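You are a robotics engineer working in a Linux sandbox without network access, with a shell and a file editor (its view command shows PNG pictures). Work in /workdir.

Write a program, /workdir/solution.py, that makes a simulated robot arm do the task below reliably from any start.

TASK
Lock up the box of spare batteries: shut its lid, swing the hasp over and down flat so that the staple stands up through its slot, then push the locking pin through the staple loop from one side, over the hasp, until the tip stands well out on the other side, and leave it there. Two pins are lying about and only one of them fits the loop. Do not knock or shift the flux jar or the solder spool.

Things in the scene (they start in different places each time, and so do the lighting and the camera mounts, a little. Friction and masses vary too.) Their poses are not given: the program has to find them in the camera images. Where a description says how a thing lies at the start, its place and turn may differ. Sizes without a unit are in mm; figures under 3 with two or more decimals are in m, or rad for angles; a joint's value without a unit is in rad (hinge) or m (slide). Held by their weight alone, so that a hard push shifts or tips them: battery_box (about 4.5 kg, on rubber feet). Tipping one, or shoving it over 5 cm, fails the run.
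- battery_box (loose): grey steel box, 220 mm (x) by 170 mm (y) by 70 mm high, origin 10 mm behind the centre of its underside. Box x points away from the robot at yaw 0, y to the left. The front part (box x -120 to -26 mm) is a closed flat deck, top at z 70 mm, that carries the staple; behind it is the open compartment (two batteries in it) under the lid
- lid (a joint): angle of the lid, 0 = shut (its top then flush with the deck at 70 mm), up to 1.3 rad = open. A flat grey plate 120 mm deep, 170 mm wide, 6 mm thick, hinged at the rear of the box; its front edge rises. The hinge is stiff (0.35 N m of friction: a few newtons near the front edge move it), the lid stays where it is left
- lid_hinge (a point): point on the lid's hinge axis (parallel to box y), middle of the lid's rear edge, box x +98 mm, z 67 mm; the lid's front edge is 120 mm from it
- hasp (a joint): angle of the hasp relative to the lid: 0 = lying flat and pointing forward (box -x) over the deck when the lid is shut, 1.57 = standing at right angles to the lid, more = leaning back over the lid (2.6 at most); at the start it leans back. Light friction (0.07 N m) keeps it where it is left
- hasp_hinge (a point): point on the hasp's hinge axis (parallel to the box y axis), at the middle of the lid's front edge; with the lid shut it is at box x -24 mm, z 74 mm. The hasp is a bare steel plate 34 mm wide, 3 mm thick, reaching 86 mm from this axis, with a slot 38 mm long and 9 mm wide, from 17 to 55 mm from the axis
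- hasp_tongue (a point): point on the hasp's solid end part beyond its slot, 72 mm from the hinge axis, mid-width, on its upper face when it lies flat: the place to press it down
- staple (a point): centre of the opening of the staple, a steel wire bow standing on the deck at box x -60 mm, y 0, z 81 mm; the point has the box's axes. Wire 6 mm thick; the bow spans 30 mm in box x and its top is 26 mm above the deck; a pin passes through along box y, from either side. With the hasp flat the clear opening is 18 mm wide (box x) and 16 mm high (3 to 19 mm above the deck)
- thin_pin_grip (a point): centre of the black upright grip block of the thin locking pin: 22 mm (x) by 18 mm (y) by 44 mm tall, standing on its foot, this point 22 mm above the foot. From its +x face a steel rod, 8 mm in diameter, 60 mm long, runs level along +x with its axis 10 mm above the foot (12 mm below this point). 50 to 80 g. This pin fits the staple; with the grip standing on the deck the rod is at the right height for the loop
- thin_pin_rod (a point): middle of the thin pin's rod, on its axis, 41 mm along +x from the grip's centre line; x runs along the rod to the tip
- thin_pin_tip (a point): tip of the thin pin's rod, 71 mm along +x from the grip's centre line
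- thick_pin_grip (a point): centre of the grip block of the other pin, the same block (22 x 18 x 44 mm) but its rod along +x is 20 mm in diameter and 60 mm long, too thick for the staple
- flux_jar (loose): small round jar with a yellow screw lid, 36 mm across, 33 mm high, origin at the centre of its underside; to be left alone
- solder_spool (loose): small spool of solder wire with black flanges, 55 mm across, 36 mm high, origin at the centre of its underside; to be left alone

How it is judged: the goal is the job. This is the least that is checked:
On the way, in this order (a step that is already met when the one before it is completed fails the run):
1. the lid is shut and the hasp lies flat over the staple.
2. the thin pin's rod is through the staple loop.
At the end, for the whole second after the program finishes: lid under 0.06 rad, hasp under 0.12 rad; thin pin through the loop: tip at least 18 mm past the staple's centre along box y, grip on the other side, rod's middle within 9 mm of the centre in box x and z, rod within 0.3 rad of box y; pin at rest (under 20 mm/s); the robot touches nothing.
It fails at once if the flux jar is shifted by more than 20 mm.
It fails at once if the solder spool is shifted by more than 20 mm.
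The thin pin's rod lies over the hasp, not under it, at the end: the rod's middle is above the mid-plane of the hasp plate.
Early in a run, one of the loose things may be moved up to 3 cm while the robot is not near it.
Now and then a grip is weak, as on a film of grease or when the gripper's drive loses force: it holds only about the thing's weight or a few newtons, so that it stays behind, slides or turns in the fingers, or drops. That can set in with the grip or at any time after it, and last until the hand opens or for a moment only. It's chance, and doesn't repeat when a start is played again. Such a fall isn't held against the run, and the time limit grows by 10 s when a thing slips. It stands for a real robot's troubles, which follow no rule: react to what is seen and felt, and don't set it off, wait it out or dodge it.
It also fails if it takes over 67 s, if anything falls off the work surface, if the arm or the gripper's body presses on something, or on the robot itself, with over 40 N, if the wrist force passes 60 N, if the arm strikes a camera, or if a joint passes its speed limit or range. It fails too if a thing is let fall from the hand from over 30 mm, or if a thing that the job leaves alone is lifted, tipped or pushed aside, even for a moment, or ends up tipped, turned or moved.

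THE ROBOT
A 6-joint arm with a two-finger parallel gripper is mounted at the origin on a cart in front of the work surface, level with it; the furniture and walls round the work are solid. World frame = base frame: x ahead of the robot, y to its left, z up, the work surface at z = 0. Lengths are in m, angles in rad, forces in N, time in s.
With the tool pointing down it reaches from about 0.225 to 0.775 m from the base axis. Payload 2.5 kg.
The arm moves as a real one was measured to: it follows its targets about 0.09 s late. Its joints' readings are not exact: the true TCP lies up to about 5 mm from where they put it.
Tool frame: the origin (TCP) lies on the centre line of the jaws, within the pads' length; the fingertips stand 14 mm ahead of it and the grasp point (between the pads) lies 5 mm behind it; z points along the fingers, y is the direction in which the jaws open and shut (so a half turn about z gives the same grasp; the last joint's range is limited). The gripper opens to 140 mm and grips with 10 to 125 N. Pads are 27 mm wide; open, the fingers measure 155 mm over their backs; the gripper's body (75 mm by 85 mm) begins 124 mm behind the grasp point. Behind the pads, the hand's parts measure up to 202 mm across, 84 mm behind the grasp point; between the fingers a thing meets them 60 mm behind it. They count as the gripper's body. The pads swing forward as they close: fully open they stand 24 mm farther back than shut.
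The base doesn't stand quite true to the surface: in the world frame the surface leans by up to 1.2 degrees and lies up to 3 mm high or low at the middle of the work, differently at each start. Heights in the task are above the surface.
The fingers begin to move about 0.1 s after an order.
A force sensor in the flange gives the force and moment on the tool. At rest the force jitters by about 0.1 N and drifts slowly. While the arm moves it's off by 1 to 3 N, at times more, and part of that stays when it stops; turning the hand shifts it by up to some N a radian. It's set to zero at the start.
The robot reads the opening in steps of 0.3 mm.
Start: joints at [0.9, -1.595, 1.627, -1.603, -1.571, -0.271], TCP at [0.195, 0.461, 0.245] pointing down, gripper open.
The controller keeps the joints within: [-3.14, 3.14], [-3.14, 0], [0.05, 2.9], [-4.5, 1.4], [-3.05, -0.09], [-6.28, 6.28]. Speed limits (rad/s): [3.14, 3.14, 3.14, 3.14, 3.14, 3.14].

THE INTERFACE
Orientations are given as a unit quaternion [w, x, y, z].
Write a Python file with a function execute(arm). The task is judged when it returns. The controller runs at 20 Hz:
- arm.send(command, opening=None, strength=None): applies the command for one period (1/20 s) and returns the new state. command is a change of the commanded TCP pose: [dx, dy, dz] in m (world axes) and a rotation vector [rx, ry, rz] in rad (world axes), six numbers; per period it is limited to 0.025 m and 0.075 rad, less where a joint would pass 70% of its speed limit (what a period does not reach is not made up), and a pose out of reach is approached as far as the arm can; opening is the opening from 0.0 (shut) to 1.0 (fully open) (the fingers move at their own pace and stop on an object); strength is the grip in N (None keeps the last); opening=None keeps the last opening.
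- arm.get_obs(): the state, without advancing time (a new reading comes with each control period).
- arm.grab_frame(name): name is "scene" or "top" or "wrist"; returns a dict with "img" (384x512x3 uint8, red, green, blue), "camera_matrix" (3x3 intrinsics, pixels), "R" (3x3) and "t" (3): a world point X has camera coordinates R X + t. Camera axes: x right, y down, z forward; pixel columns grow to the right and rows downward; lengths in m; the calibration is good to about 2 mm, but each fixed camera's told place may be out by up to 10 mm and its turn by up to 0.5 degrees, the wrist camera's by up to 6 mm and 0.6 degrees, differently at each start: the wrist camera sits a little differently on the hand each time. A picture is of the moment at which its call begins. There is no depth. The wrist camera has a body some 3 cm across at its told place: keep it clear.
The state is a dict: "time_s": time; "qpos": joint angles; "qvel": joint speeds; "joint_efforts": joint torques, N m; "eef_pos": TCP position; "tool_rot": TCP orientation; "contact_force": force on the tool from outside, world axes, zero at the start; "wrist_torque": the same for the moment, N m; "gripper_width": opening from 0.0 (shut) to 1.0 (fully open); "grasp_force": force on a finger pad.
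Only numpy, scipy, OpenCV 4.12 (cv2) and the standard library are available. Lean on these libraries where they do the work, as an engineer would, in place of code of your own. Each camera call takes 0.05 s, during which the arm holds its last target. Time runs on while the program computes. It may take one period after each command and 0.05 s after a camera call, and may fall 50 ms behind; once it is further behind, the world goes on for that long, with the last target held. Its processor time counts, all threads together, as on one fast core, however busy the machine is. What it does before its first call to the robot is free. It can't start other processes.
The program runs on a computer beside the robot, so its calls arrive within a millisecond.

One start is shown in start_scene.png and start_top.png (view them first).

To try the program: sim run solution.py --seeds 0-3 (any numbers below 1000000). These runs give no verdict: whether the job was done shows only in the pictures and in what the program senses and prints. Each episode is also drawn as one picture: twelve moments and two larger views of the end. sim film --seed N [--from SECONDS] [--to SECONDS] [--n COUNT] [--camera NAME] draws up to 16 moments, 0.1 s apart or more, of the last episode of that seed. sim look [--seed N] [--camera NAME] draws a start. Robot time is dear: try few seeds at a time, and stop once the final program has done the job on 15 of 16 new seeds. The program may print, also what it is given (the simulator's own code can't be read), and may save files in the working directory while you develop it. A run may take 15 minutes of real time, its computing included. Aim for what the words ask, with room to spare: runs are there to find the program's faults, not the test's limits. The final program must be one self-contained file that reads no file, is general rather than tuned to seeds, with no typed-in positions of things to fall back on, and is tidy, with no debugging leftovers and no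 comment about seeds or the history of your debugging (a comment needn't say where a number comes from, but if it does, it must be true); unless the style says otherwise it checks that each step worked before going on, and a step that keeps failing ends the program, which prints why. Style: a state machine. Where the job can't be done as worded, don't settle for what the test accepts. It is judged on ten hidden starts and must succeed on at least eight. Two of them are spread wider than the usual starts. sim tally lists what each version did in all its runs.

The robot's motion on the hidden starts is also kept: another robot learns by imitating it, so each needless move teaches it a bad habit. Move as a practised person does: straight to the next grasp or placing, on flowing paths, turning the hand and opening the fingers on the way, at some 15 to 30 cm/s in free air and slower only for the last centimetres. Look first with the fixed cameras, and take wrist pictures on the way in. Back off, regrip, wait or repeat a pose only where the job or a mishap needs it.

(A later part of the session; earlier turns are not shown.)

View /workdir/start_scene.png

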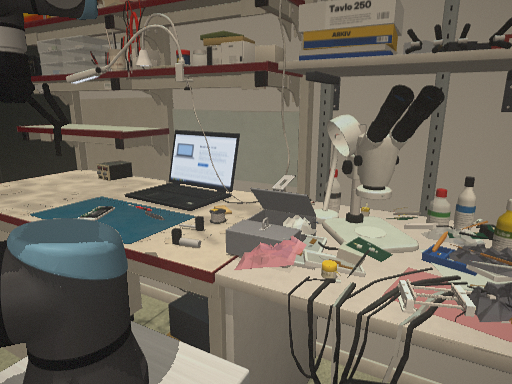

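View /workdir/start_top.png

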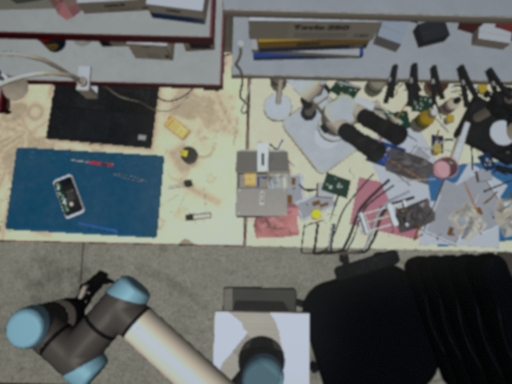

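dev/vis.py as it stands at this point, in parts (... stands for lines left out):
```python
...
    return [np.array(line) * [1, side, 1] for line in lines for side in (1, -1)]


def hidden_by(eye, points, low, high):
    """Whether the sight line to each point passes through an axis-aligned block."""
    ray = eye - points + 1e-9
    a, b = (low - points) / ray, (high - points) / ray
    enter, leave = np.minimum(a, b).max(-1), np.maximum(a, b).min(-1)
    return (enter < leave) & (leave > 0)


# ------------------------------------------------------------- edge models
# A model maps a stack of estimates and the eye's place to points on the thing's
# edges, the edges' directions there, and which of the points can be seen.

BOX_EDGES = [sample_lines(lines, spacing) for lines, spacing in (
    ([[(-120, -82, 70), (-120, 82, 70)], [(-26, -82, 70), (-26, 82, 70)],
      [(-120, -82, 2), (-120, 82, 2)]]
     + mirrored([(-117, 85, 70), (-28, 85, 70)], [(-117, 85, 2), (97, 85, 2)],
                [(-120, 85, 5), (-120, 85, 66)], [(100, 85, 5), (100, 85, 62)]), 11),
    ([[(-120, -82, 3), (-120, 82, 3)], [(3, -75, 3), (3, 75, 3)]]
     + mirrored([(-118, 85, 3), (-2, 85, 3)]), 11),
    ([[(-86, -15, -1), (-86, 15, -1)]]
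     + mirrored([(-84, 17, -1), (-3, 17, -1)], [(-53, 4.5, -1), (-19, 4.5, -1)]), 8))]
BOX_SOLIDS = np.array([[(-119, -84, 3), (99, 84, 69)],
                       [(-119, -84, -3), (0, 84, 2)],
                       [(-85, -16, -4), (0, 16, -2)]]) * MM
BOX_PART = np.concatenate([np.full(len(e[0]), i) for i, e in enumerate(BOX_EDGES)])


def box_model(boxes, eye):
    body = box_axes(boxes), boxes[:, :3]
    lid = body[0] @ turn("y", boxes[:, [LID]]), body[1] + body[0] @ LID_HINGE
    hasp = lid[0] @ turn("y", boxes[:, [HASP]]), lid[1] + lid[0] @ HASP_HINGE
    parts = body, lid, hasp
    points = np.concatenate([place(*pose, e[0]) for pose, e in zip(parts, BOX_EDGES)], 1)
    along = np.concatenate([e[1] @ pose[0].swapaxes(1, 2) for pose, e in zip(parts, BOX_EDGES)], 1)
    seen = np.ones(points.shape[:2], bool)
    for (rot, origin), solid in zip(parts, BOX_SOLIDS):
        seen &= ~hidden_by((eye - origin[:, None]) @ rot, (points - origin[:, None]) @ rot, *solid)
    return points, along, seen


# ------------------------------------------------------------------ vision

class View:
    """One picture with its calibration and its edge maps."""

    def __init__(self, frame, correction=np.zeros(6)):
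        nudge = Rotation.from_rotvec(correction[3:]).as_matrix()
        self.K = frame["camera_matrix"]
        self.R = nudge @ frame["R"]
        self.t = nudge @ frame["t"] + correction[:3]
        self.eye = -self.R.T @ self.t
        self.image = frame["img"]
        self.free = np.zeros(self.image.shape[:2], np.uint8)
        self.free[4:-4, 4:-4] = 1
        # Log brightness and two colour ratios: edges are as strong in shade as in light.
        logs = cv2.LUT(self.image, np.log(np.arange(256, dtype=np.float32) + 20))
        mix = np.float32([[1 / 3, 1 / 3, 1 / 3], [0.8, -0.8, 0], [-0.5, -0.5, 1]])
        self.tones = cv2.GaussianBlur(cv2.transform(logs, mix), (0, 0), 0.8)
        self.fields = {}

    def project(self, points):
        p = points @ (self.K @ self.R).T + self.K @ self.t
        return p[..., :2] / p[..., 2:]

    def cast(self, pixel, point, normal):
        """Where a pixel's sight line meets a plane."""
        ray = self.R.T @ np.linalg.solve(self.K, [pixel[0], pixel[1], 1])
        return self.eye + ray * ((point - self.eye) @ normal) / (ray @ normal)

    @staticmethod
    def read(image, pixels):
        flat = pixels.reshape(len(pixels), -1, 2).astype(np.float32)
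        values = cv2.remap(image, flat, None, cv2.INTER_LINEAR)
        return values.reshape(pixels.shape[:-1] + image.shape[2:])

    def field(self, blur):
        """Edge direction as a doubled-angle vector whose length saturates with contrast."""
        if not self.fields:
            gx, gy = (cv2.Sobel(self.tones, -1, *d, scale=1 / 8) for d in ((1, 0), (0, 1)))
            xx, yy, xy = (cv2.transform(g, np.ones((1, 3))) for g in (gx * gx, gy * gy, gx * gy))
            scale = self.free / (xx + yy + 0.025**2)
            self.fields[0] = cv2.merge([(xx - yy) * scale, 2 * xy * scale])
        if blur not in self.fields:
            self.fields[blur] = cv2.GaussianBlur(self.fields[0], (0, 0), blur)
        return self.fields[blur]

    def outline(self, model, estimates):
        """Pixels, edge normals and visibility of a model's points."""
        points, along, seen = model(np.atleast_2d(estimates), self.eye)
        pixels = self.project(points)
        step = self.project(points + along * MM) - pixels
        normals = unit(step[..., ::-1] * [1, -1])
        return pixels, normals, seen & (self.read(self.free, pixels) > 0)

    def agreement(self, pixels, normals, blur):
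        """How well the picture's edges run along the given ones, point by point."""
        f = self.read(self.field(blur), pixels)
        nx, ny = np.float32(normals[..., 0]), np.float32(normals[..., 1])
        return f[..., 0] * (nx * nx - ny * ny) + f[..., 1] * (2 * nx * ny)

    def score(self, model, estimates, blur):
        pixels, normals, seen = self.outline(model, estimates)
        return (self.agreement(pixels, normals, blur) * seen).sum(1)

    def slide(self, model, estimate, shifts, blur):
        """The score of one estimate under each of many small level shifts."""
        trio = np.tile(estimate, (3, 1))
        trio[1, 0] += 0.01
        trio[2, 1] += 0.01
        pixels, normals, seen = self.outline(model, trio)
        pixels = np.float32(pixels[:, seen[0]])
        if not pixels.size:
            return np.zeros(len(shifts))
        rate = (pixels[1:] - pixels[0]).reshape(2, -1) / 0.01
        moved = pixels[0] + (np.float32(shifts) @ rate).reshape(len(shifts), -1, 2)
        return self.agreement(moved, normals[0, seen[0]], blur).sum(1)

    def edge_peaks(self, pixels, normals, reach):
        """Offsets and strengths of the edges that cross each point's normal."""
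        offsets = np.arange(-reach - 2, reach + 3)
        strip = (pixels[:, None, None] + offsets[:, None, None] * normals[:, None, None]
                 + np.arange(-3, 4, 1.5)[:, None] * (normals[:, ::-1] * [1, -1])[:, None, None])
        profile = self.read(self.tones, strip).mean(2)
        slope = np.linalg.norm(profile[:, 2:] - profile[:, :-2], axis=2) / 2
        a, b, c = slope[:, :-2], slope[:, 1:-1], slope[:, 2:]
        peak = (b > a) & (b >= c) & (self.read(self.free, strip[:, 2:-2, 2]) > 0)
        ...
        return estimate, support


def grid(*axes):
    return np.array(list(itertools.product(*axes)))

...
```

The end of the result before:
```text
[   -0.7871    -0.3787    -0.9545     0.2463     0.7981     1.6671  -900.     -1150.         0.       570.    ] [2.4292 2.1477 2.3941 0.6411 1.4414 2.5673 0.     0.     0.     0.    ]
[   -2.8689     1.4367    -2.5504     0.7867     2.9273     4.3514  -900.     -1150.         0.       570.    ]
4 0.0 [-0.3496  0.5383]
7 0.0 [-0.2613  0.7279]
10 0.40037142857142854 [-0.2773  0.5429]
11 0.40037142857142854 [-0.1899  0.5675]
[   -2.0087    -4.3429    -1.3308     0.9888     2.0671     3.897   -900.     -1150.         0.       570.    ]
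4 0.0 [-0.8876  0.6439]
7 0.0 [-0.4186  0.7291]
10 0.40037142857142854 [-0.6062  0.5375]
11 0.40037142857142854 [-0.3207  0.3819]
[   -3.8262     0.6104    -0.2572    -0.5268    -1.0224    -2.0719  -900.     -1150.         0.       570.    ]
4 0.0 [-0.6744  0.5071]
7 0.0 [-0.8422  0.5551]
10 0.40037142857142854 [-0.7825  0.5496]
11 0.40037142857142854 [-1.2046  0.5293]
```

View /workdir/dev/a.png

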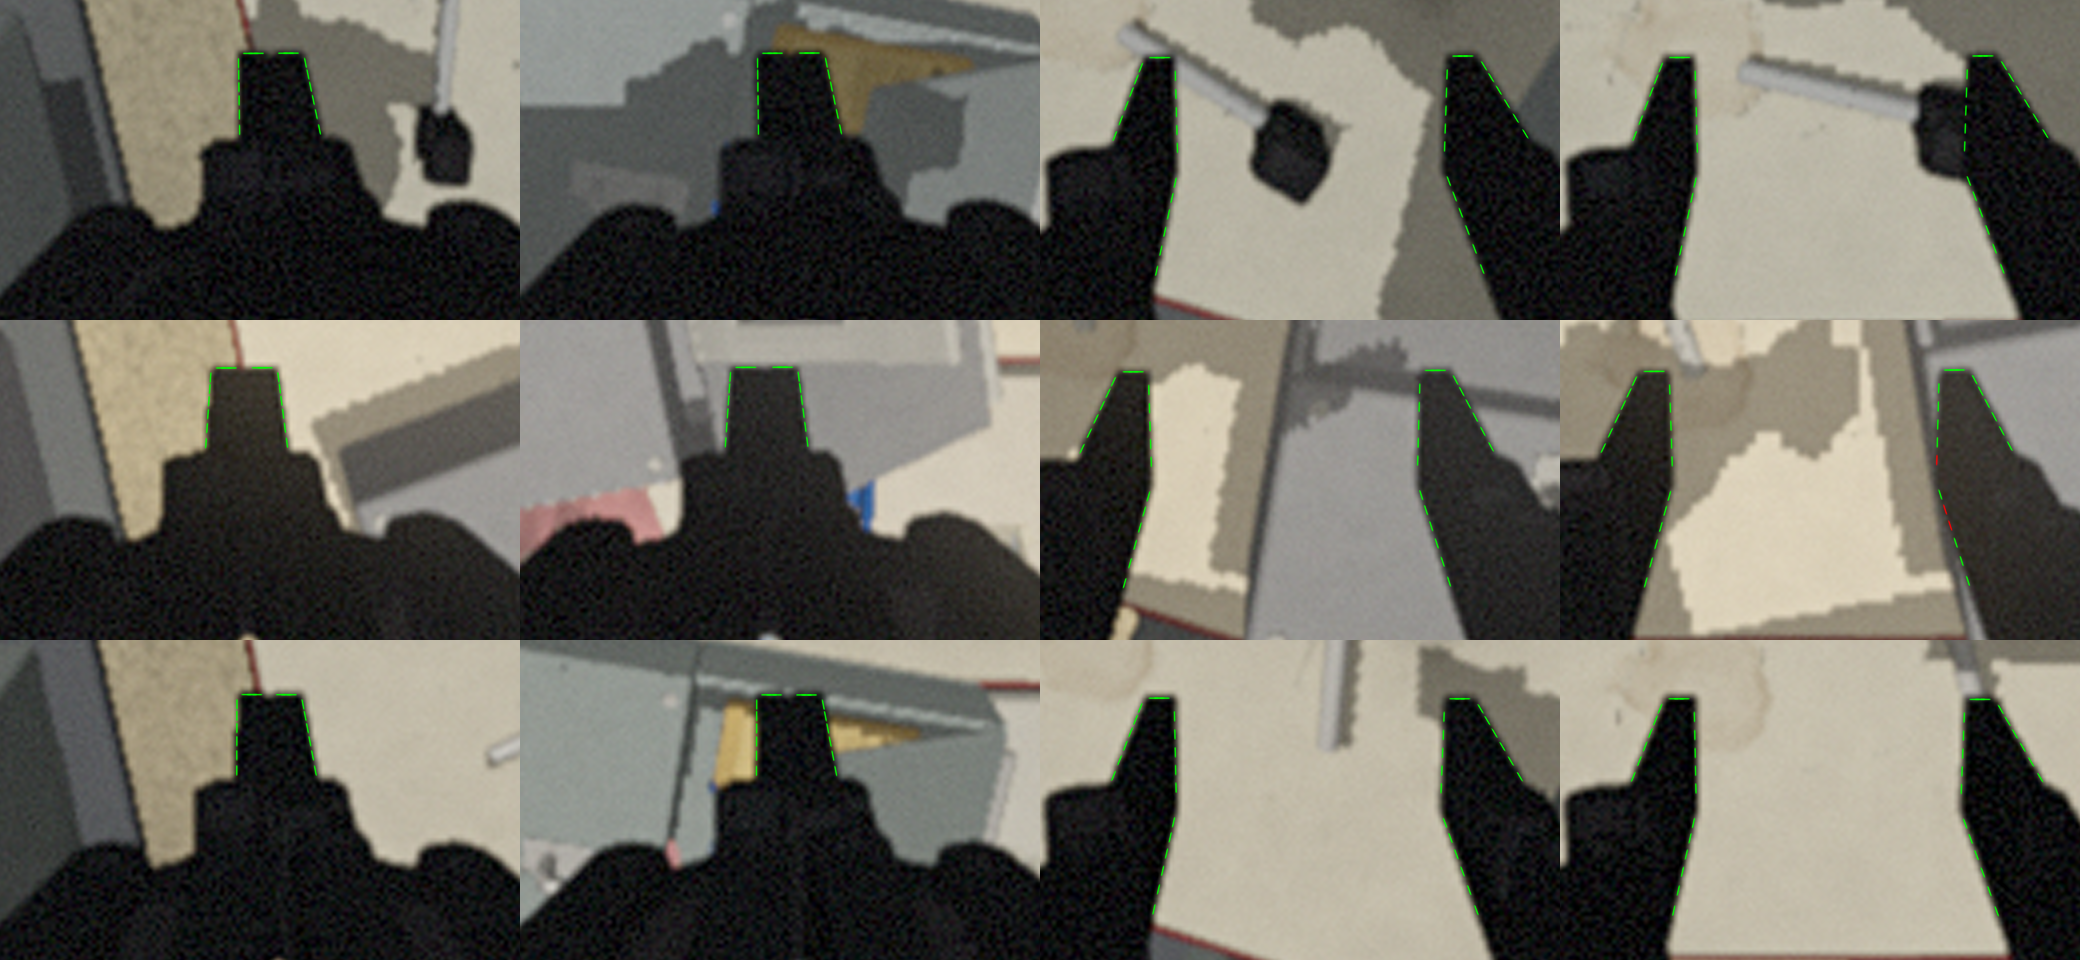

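```bash
cd /workdir/dev; export OPENBLAS_NUM_THREADS=1; python3 - <<'E'
s=open('vis.py').read()
a=s.index('def hidden_by');b=s.index('# ------------------------------------------------------------------ vision')
s=s[:a]+'''def hidden_by(eye, points, low, high):
    """Whether the sight line to each point passes through an axis-aligned block."""
    enter, leave = 0.0, np.inf
    for i in range(3):
        ray = eye[..., i] - points[..., i] + 1e-9
        a, b = (low[i] - points[..., i]) / ray, (high[i] - points[..., i]) / ray
        enter, leave = np.maximum(enter, np.minimum(a, b)), np.minimum(leave, np.maximum(a, b))
    return enter < leave


def grid(*axes):
    return np.stack(np.meshgrid(*axes, indexing="ij"), -1).reshape(-1, len(axes))


def varied(estimate, index, values):
    stack = np.tile(estimate, (len(values), 1))
    stack[:, index] = values
    return stack


# ------------------------------------------------------------- edge models
# A model maps a stack of estimates and the eye's place to points on the thing's
# edges, the edges' directions there, and which of the points can be seen.

BODY_PART, LID_PART, HASP_PART = range(3)
# Each entry: part, line segments in mm, and the normal of a face that must not be seen edge-on.
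BOX_LINES = [
    (BODY_PART, [[(-120, -82, 70), (-120, 82, 70)], [(-26, -82, 70), (-26, 82, 70)]]
     + mirrored([(-117, 85, 70), (-28, 85, 70)]), (0, 0, 1)),
    (BODY_PART, [[(-120, -82, 2), (-120, 82, 2)]]
     + mirrored([(-120, 85, 5), (-120, 85, 66)]), (1, 0, 0)),
    (BODY_PART, mirrored([(-117, 85, 2), (97, 85, 2)], [(100, 85, 5), (100, 85, 62)]), (0, 1, 0)),
    (LID_PART, [[(-120, -82, 3), (-120, 82, 3)], [(3, -75, 3), (3, 75, 3)]]
     + mirrored([(-118, 85, 3), (-2, 85, 3)]), (0, 0, 1)),
    (HASP_PART, [[(-86, -15, -1), (-86, 15, -1)]]
     + mirrored([(-84, 17, -1), (-3, 17, -1)], [(-53, 4.5, -1), (-19, 4.5, -1)]), (0, 0, 1))]
BOX_SOLIDS = np.array([[(-119, -84, 3), (99, 84, 69)],
                       [(-119, -84, -3), (0, 84, 2)],
                       [(-85, -16, -4), (0, 16, -2)]]) * MM
BOX_EDGES = [(part, *sample_lines(lines, 8 if part == HASP_PART else 11), np.array(face, float))
             for part, lines, face in BOX_LINES]
BOX_PART = np.concatenate([np.full(len(points), part) for part, points, _, _ in BOX_EDGES])


def box_model(boxes, eye):
    body = box_axes(boxes), boxes[:, :3]
    lid = body[0] @ turn("y", boxes[:, [LID]]), body[1] + body[0] @ LID_HINGE
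    hasp = lid[0] @ turn("y", boxes[:, [HASP]]), lid[1] + lid[0] @ HASP_HINGE
    parts = body, lid, hasp
    pieces = []
    for part, points, along, face in BOX_EDGES:
        rot, origin = parts[part]
        points = place(rot, origin, points)
        facing = np.einsum("mni,mi->mn", unit(eye - points), rot @ face)
        pieces.append((points, along @ rot.swapaxes(1, 2), np.abs(facing) > 0.12))
    points, along, seen = (np.concatenate(p, 1) for p in zip(*pieces))
    for (rot, origin), solid in zip(parts, BOX_SOLIDS):
        seen &= ~hidden_by((eye - origin[:, None]) @ rot, (points - origin[:, None]) @ rot, *solid)
    return points, along, seen


def deck_model(boxes, eye):
    _, points, along, _ = BOX_EDGES[0]
    rot = box_axes(boxes)
    points = place(rot, boxes[:, :3], points)
    return points, along @ rot.swapaxes(1, 2), np.ones(points.shape[:2], bool)


def block_edges(radius):
    """The axes of the grip block's rounded edges, with the two faces that meet at each."""
    core, axes, rows = BLOCK - radius, np.eye(3), []
    for i, j, k in ((0, 1, 2), (1, 2, 0), (2, 0, 1)):
        for a, b in grid((1, -1), (1, -1)):
            for s in (-0.8, -0.27, 0.27, 0.8) if i == 2 else (-0.55, 0.55):
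                rows.append([core * (s * axes[i] + a * axes[j] + b * axes[k]),
                             axes[i], a * axes[j], b * axes[k]])
    return np.array(rows).swapaxes(0, 1)


BLOCK_EDGES = block_edges(3 * MM)
BLOCK_RIM = 2.5 * MM    # an outline against the light is found a little inside a black thing
ON_BLOCK = len(BLOCK_EDGES[0])
ROD_AXIS = np.repeat(varied(ROD_TIP, 0, np.linspace(17, 66, 8) * MM), 2, 0)
ROD_SIDE = np.tile([1.0, -1.0], 8)[:, None]


def pin_model(radius):
    def model(pins, eye):
        rot = pin_axes(pins)
        eye = (eye - pins[:, None, :3]) @ rot
        core, along, face_a, face_b = BLOCK_EDGES
        sight = eye - core
        out = unit(np.cross(along, sight))
        out *= np.sign((out * (face_a + face_b)).sum(2, keepdims=True))
        on_outline = (sight * face_a).sum(2) * (sight * face_b).sum(2) < 0
        forward = np.array([1.0, 0, 0])
        across = unit(np.cross(forward, eye - ROD_TIP))
        rod = np.concatenate([ROD_AXIS + radius * ROD_SIDE * across,
                              ROD_TIP + radius * 0.3 * ROD_SIDE[:2] * across], 1)
        directions = np.tile(np.vstack([along, np.tile(forward, (rod.shape[1], 1))]), (len(pins), 1, 1))
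        directions[:, -2:] = across
        points = np.concatenate([core + BLOCK_RIM * out, rod], 1)
        seen = np.concatenate([on_outline, ~hidden_by(eye, rod, -BLOCK, BLOCK)], 1)
        return place(rot, pins[:, :3], points), directions @ rot.swapaxes(1, 2), seen
    return model


THIN_PIN, THICK_PIN = pin_model(THIN), pin_model(THICK)

# The outlines of the two pads as the wrist camera sees them, in mm from a fingertip's inner edge.
PAD_EDGES = sample_lines([[(12.6, 1.8, 0), (12.6, 5.6, 0)], [(10, 0.55, 0), (-10, 0.55, 0)],
                          [(12.6, 6.9, -3), (12.6, 6.9, -48)], [(-12.6, 0.55, -3), (-12.6, 0.55, -48)]], 5)
# Convex pieces that cover one finger and its links, measured the same way.
FINGER_COVER = [grid((-16, 16), (-2, 10), (-70, 1)), grid((-21, 21), (-3, 20), (-130, -60)),
                grid((-21, 21), (0, 48), (-110, -70)), grid((-21, 21), (-30, 75), (-150, -110))]


def on_fingers(points, gap):
    """Points given on one finger, as tool coordinates on both."""
    points = points + [0, gap / 2, fingertip_reach(gap)]
    return np.array([points, points * [1, -1, 1]])


'''+s[b:s.index('def grid(*axes):')]+'''def wrist_view(frame, state, correction):
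    """A wrist picture with the camera's mount corrected and the fingers masked out."""
    view = View(frame, correction)
    rot, tcp = tool_pose(state)
    for cover in FINGER_COVER:
        for corners in on_fingers(cover * MM, state["gripper_width"] * STROKE):
            pixels = view.project(place(rot, tcp, corners))
            cv2.fillConvexPoly(view.free, cv2.convexHull(np.int32(pixels.round())), 0)
    return view


def tool_pose(state):
    return Rotation.from_quat(np.roll(state["tool_rot"], -1)).as_matrix(), state["eef_pos"]


# The functions below that yield do so between slices of work, so that the arm can keep moving.

def calibrate_wrist(frame, state):
    """The error of the wrist camera's mount, from where it sees the open finger pads."""
    view = View(frame)
    rot, tcp = tool_pose(state)
    points = place(rot, tcp, on_fingers(PAD_EDGES[0], state["gripper_width"] * STROKE).reshape(-1, 3))
    points = points @ view.R.T + view.t
    along = np.vstack([PAD_EDGES[1], PAD_EDGES[1] * [1, -1, 1]]) @ rot.T

    def pads(corrections, _):
        seen_at = place(Rotation.from_rotvec(corrections[:, 3:]).as_matrix(), corrections[:, :3], points)
        world = (seen_at - view.t) @ view.R
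        return world, np.broadcast_to(along, world.shape), np.ones(world.shape[:2], bool)

    yield
    shifts = np.arange(-10, 10.1, 1.25) * MM
    trials = varied(np.zeros(6), [0, 1], grid(shifts, shifts))
    start = trials[view.score(pads, trials, 1.0).argmax()]
    yield
    correction, support = view.fit(pads, start, [5 * MM] * 3 + [0.006] * 3, (4, 2, 2))
    return correction if np.nanmean(support) > 0.6 else None


def best_angle(view, box, joint, angles):
    trials = varied(box, joint, angles)
    return trials[view.score(box_model, trials, 1.0).argmax()]


def find_box(top, scene):
    """Search the top picture for the deck; the whole box in both pictures picks the match."""
    xs, ys = np.arange(-0.18, 0.2, 0.008), np.arange(-0.32, 0.33, 0.008)
    shifts, yaws = grid(xs, ys), np.arange(-0.6, 0.61, 0.1)
    ahead = np.array([0.58, 0, 0, 0, 0, 0, 0.7, 2.1])
    scores = np.array([top.slide(deck_model, box, shifts, 1.0) for box in varied(ahead, YAW, yaws)])
    best = scores.max(0).reshape(len(xs), len(ys))
    peaks = np.flatnonzero(best == cv2.dilate(best, np.ones((5, 5))))
    slack = grid(np.arange(-7, 8), np.arange(-7, 8))    # pixels by which the two cameras may disagree
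    found = []
    for peak in peaks[np.argsort(-best.ravel()[peaks])[:6]]:
        box = ahead.copy()
        box[:2] += shifts[peak]
        box[YAW] = yaws[scores[:, peak].argmax()]
        box, _ = top.fit(deck_model, box, [0.01, 0.01, 0, 0.1, 0, 0, 0, 0], (2,))
        trials = varied(box, LID, np.arange(0.2, 1.31, 0.07))
        pixels, normals, seen = scene.outline(box_model, trials)
        body = seen[0] & (BOX_PART == BODY_PART)
        shift = slack[scene.agreement(pixels[0, body] + slack[:, None], normals[0, body], 1.0).sum(1).argmax()]
        total = top.score(box_model, trials, 1.0) + (scene.agreement(pixels + shift, normals, 1.0) * seen).sum(1)
        found.append((total.max(), trials[total.argmax()]))
    return max(found, key=lambda f: f[0])[1]


def track_box(view, box, wander, lids, hasps):
    """Refit the box in a wrist picture, allowing for `wander` m and the given joint angles.

    Returns the estimate and the mean support of the body's, the lid's and the hasp's edges."""
    if wander:
        steps = np.arange(-wander, wander + MM, 4 * MM)
        shifts, found = grid(steps, steps), []
        view.field(2.5)
        for trial in varied(box, YAW, box[YAW] + wander * np.linspace(-4, 4, 7)):
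            yield
            scores = view.slide(box_model, trial, shifts, 2.5)
            trial[:2] += shifts[scores.argmax()]
            found.append((scores.max(), trial))
        box = max(found, key=lambda f: f[0])[1]
    spread = np.array([8 * MM, 8 * MM, 4 * MM, 0.05, 0.008, 0.008, 0.05, 0.1])
    spread[[LID, HASP]] *= [len(lids) > 1, len(hasps) > 1]
    for reaches in ((6, 3), (3, 2)):
        yield
        box = best_angle(view, best_angle(view, box, LID, lids), HASP, hasps)
        yield
        box, support = view.fit(box_model, box, spread, reaches)
    return box, [mean_support(support[BOX_PART == part]) for part in range(3)]


def mean_support(support):
    """The mean over the points in view; low if there are only a few."""
    return np.nansum(support) / max(np.isfinite(support).sum(), 8)


def dark_blobs(view, height):
    """Centres of the dark patches that are about as large as a grip block."""
    scale = view.K[0, 0] / (view.eye[2] - height) * MM
    grey = cv2.blur(cv2.cvtColor(view.image, cv2.COLOR_RGB2GRAY), (3, 3))
    size = int(45 * scale) | 1
    around = cv2.morphologyEx(grey * view.free, cv2.MORPH_CLOSE, np.ones((size, size)))
    centres = []
    for ratio in (0.55, 0.42, 0.3):
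        dark = cv2.morphologyEx(np.uint8(grey < np.float32(ratio) * around) & view.free,
                                cv2.MORPH_OPEN, np.ones((3, 3)))
        for contour in cv2.findContours(dark, cv2.RETR_EXTERNAL, cv2.CHAIN_APPROX_SIMPLE)[0]:
            m, sides = cv2.moments(contour), np.array(cv2.minAreaRect(contour)[1])
            if (200 < m["m00"] / scale**2 < 1500 and m["m00"] > 0.65 * sides.prod()
                    and sides.min() > 12 * scale and sides.max() < 65 * scale):
                centre = np.array([m["m10"], m["m01"]]) / m["m00"]
                centres = [c for c in centres if np.linalg.norm(c - centre) > 3 * scale] + [centre]
    return centres


def fit_pin(view, model, trials):
    """The best fit of a pin among trial poses, and its quality (0 to 1)."""
    pixels, normals, seen = view.outline(model, trials)
    votes = view.agreement(pixels, normals, 1.3) * seen
    scores = votes[:, ON_BLOCK:].sum(1) + 0.5 * votes[:, :ON_BLOCK].sum(1)
    fits = []
    for _ in range(2):
        yield
        start = trials[scores.argmax()]
        scores[np.abs(wrap(trials[:, YAW] - start[YAW])) < 0.2] = -np.inf
        pin, support = view.fit(model, start, [3 * MM, 3 * MM, 0, 0.08, 0, 0], (3, 2))
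        sides = support[ON_BLOCK:-2].reshape(-1, 2).min(1)
        rod = np.nansum(sides) / max(np.isfinite(sides).sum(), 5)
        fits.append((pin, mean_support(support[:ON_BLOCK]) * rod))
    return max(fits, key=lambda f: f[1])


def find_pin(view, box, rolls=(0.0,), near=None):
    """The thin pin on the bench or on the shut box, and the fit's quality; None if not seen."""
    normal = box_axes(box)[:, 2]
    best = None, 0.0
    for centre in dark_blobs(view, box[2] + BLOCK[2]):
        for roll in rolls:
            yield
            rise = BLOCK[1] if roll else BLOCK[2]
            spot = view.cast(centre, box[:3] + normal * (DECK + rise), normal)
            x, y, _ = to_box(box, spot)
            if not (-0.125 < x < 0.105 and abs(y) < 0.09):
                spot = view.cast(centre, box[:3] + normal * rise, normal)
            if not 0.25 < np.hypot(*spot[:2]) < 0.78 or near is not None and np.hypot(*(spot - near)[:2]) > 0.06:
                continue
            trials = varied(np.r_[spot, 0, 0, roll], YAW, np.arange(-np.pi, np.pi, 0.06))
            pin, thin = yield from fit_pin(view, THIN_PIN, trials)
            print('   cand',pin,round(thin,2),end=' ')
            if thin > max(best[1], 0.0):
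                _, thick = yield from fit_pin(view, THICK_PIN, trials)
                print(round(thick,2),end='')
                if thin > thick:
                    best = pin, thin
            print()
    return best


def finish(work):
    """Run sliced work to its end at once."""
    try:
        while True:
            next(work)
    except StopIteration as done:
        return done.value
'''
open('vis.py','w').write(s)
E
cat > t_w.py <<'E'
from util import *
import util
from vis import *
for d in load0():
    t=time.process_time();b=find_box(View(d['top']),View(d['scene']));print(b,round(time.process_time()-t,3),finish(calibrate_wrist(d['wrist'],d['obs']))*1e3)
ims=[]
for k in ['3747','3927','3537']:
    F,L=pickle.load(open('d1/%s.pkl'%k,'rb'))
    c=finish(calibrate_wrist(F[2],F[2]['obs']));b0=find_box(View(F[0]),View(F[1]));print(k,b0)
    for i in (5,7,10,11):
        t=time.process_time();v=wrist_view(F[i],F[i]['obs'],c)
        b,q=finish(track_box(v,b0,.048,b0[LID]+np.arange(-.2,.21,.04),np.arange(1.5,2.65,.05)));t1=time.process_time()
        p,s=finish(find_pin(v,b));print(i,b,np.array(q),p,s,round(t1-t,3),round(time.process_time()-t1,3))
        v.image=v.image.copy();v.image[v.free==0,2]+=40
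        im=draw(v,box_model,b,2)
        if p is not None: draw(v,THIN_PIN,p,2,im=im)
        ims.append(im[:600])
save('a.png',util.grid(ims[:6],2));save('b.png',util.grid(ims[6:],2))
E
python3 t_w.py
```

View /workdir/dev/a.png

View /workdir/dev/b.png

```text
[ 0.5684  0.018   0.     -0.2256  0.      0.      0.76    2.1   ] 0.197 [ 1.5785  3.312  -1.895  -0.4798 -2.2525 -4.6889]
[0.5326 0.1437 0.     0.1802 0.     0.     0.55   2.1   ] 0.111 [-4.2465  2.2776 -1.0233  0.0525 -1.4056 -3.8883]
[ 0.5354 -0.0214  0.     -0.1746  0.      0.      0.69    2.1   ] 0.114 [ 0.4843  3.7913  0.4569 -0.0957  0.9308  1.8464]
[0.5587 0.0352 0.     0.0595 0.     0.     0.48   2.1   ] 0.11 [-0.2358  0.1855 -3.594  -0.437  -0.8996 -2.6727]
[ 0.5209  0.0561  0.     -0.1827  0.      0.      0.69    2.1   ] 0.107 [-0.0808 -2.5162  3.2243  0.065  -1.1613 -4.3475]
[ 0.5316  0.0757  0.     -0.0285  0.      0.      0.76    2.1   ] 0.109 [ 1.4792  1.1325 -5.0169 -0.5938 -0.8228 -2.5387]
[ 0.528   0.0023  0.     -0.1028  0.      0.      0.48    2.1   ] 0.105 [ 0.87   -4.768  -0.0398 -0.0035  0.4318  0.9088]
[ 0.5672  0.0429  0.     -0.1221  0.      0.      0.55    2.1   ] 0.108 [-1.4718  0.3845 -2.5206 -0.8127 -0.8404 -3.3484]
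[0.5877 0.0794 0.     0.0934 0.     0.     0.76   2.1   ] 0.103 [-2.3968  1.5701 -2.0297 -0.2233  1.0406  2.2719]
[0.6297 0.056  0.     0.1186 0.     0.     0.69   2.1   ] 0.107 [ 2.108  -0.1771 -1.8031  0.6186  0.1882 -0.6127]
[ 0.5175  0.0122  0.     -0.1317  0.      0.      0.62    2.1   ] 0.113 [-4.0556  2.5034  2.1907  0.1323 -1.4371 -3.3563]
[ 0.5856  0.0378  0.     -0.1733  0.      0.      0.48    2.1   ] 0.113 [ 1.767   3.8377  1.5494 -0.353   1.1014  0.9277]
3747 [ 0.5685  0.018   0.     -0.2257  0.      0.      0.76    2.1   ]
   cand [0.4421 0.18   0.0222 1.342  0.     0.    ] 0.48 0.02
   cand [0.6079 0.2072 0.0221 2.5726 0.     0.    ] 0.14 
5 [ 0.5636  0.0164  0.0002 -0.1864 -0.0007  0.0005  0.7526  1.5   ] [0.9508 0.9183 0.    ] [0.4421 0.18   0.0222 1.342  0.     0.    ] 0.4816949069585743 0.04 0.027
   cand [0.3617 0.0119 0.0229 1.46   0.     0.    ] 0.08 0.1
   cand [0.4411 0.1814 0.0226 1.3615 0.     0.    ] 0.41 0.0
   cand [0.6067 0.2076 0.023  2.3988 0.     0.    ] 0.22 
7 [ 0.5613  0.0181  0.0015 -0.1935 -0.0034 -0.0032  0.7531  1.5   ] [0.8498 0.863  0.    ] [0.4411 0.1814 0.0226 1.3615 0.     0.    ] 0.41108351288924955 0.041 0.038
   cand [0.4504 0.1957 0.0235 1.3981 0.     0.    ] 0.26 0.0
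   cand [0.6068 0.2075 0.0236 2.5983 0.     0.    ] 0.04 
10 [ 0.561   0.0194  0.0013 -0.1933  0.0012 -0.0008  0.7453  2.5834] [0.7617 0.7672 0.1749] [0.4504 0.1957 0.0235 1.3981 0.     0.    ] 0.26408706285215244 0.044 0.022
   cand [0.6074 0.2079 0.0258 2.5896 0.     0.    ] 0.03 0.35
11 [ 0.5621  0.02    0.0015 -0.186   0.0097 -0.0105  0.775   1.5   ] [0.7919 0.7159 0.    ] None 0.0 0.044 0.017
3927 [0.5326 0.1437 0.     0.1805 0.     0.     0.55   2.1   ]
   cand [ 0.5496  0.3134  0.0215 -2.8125  0.      0.    ] 0.54 0.04
   cand [ 0.6062  0.3224  0.0219 -0.718   0.      0.    ] 0.11 
5 [ 0.5378  0.1255  0.      0.1853 -0.0033 -0.0074  0.604   1.955 ] [0.838  0.7964 0.4442] [ 0.5496  0.3134  0.0215 -2.8125  0.      0.    ] 0.5403293053488064 0.051 0.024
   cand [ 0.5491  0.3138  0.0204 -2.837   0.      0.    ] 0.5 0.03
   cand [ 0.6064  0.3233  0.0204 -0.7333  0.      0.    ] 0.1 
   cand [0.3615 0.0075 0.0196 1.4531 0.     0.    ] 0.14 
7 [ 0.5372  0.1273 -0.0021  0.175   0.0026  0.0001  0.3737  1.9736] [0.8683 0.7706 0.381 ] [ 0.5491  0.3138  0.0204 -2.837   0.      0.    ] 0.49997273520903013 0.044 0.03
   cand [ 0.5392  0.296   0.0228 -2.8321  0.      0.    ] 0.58 0.14
   cand [ 0.605   0.3239  0.0232 -0.7312  0.      0.    ] 0.01 
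10 [ 0.5359  0.1276 -0.0001  0.1749  0.0058 -0.0038  0.6196  2.0152] [0.7395 0.7878 0.6346] [ 0.5392  0.296   0.0228 -2.8321  0.      0.    ] 0.5772004205122577 0.041 0.025
   cand [ 0.5391  0.2968  0.0209 -2.8294  0.      0.    ] 0.54 0.04
   cand [ 0.6054  0.3247  0.021  -0.7159  0.      0.    ] 0.08 
11 [ 0.5364  0.1265 -0.0005  0.1809 -0.0036 -0.003   0.5956  1.9269] [0.7759 0.8441 0.4945] [ 0.5391  0.2968  0.0209 -2.8294  0.      0.    ] 0.5406929395186753 0.045 0.024
3537 [ 0.5354 -0.0214  0.     -0.1749  0.      0.      0.69    2.1   ]
   cand [ 0.5353  0.2034  0.022  -2.799   0.      0.    ] 0.29 0.07
   cand [ 0.5853  0.3234  0.022  -1.9255  0.      0.    ] 0.19 
5 [ 0.4874 -0.0694  0.     -0.3669  0.      0.      0.49    1.5   ] [0. 0. 0.] [ 0.5353  0.2034  0.022  -2.799   0.      0.    ] 0.2873612008398699 0.032 0.024
   cand [ 0.5345  0.2017  0.0186 -2.8268  0.      0.    ] 0.29 0.08
   cand [0.366  0.0128 0.0198 1.4781 0.     0.    ] 0.08 
   cand [ 0.5832  0.3272  0.0176 -1.7453  0.      0.    ] 0.13 
   cand [ 0.5342  0.2042  0.0186 -2.7752  0.      0.    ] 0.37 0.05
7 [ 0.5402  0.0012 -0.0017 -0.1663 -0.0086 -0.0024  0.6846  1.5   ] [0.8848 0.7099 0.    ] [ 0.5342  0.2042  0.0186 -2.7752  0.      0.    ] 0.3705039872481608 0.041 0.048
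   cand [ 0.5324  0.2041  0.0206 -2.7887  0.      0.    ] 0.25 0.08
   cand [ 0.5815  0.3257  0.0201 -1.7526  0.      0.    ] 0.07 
   cand [ 0.5321  0.2043  0.0206 -2.9043  0.      0.    ] 0.42 0.06
10 [ 0.5362  0.0007 -0.0005 -0.1729 -0.0048 -0.0031  0.6643  1.9687] [0.7117 0.6583 0.1935] [ 0.5321  0.2043  0.0206 -2.9043  0.      0.    ] 0.42081928551518594 0.041 0.041
   cand [ 0.5186  0.0863  0.021  -1.6512  0.      0.    ] 0.19 0.01
   cand [ 0.5318  0.2034  0.0197 -3.0505  0.      0.    ] 0.21 0.1
   cand [ 0.5798  0.327   0.0184 -1.7053  0.      0.    ] 0.07 
   cand [ 0.5319  0.2036  0.0196 -3.0465  0.      0.    ] 0.31 0.07
11 [ 0.5382  0.0002  0.0001 -0.1642 -0.012  -0.0042  0.6631  1.5   ] [0.8066 0.6812 0.    ] [ 0.5319  0.2036  0.0196 -3.0465  0.      0.    ] 0.3054690916807473 0.044 0.056
```

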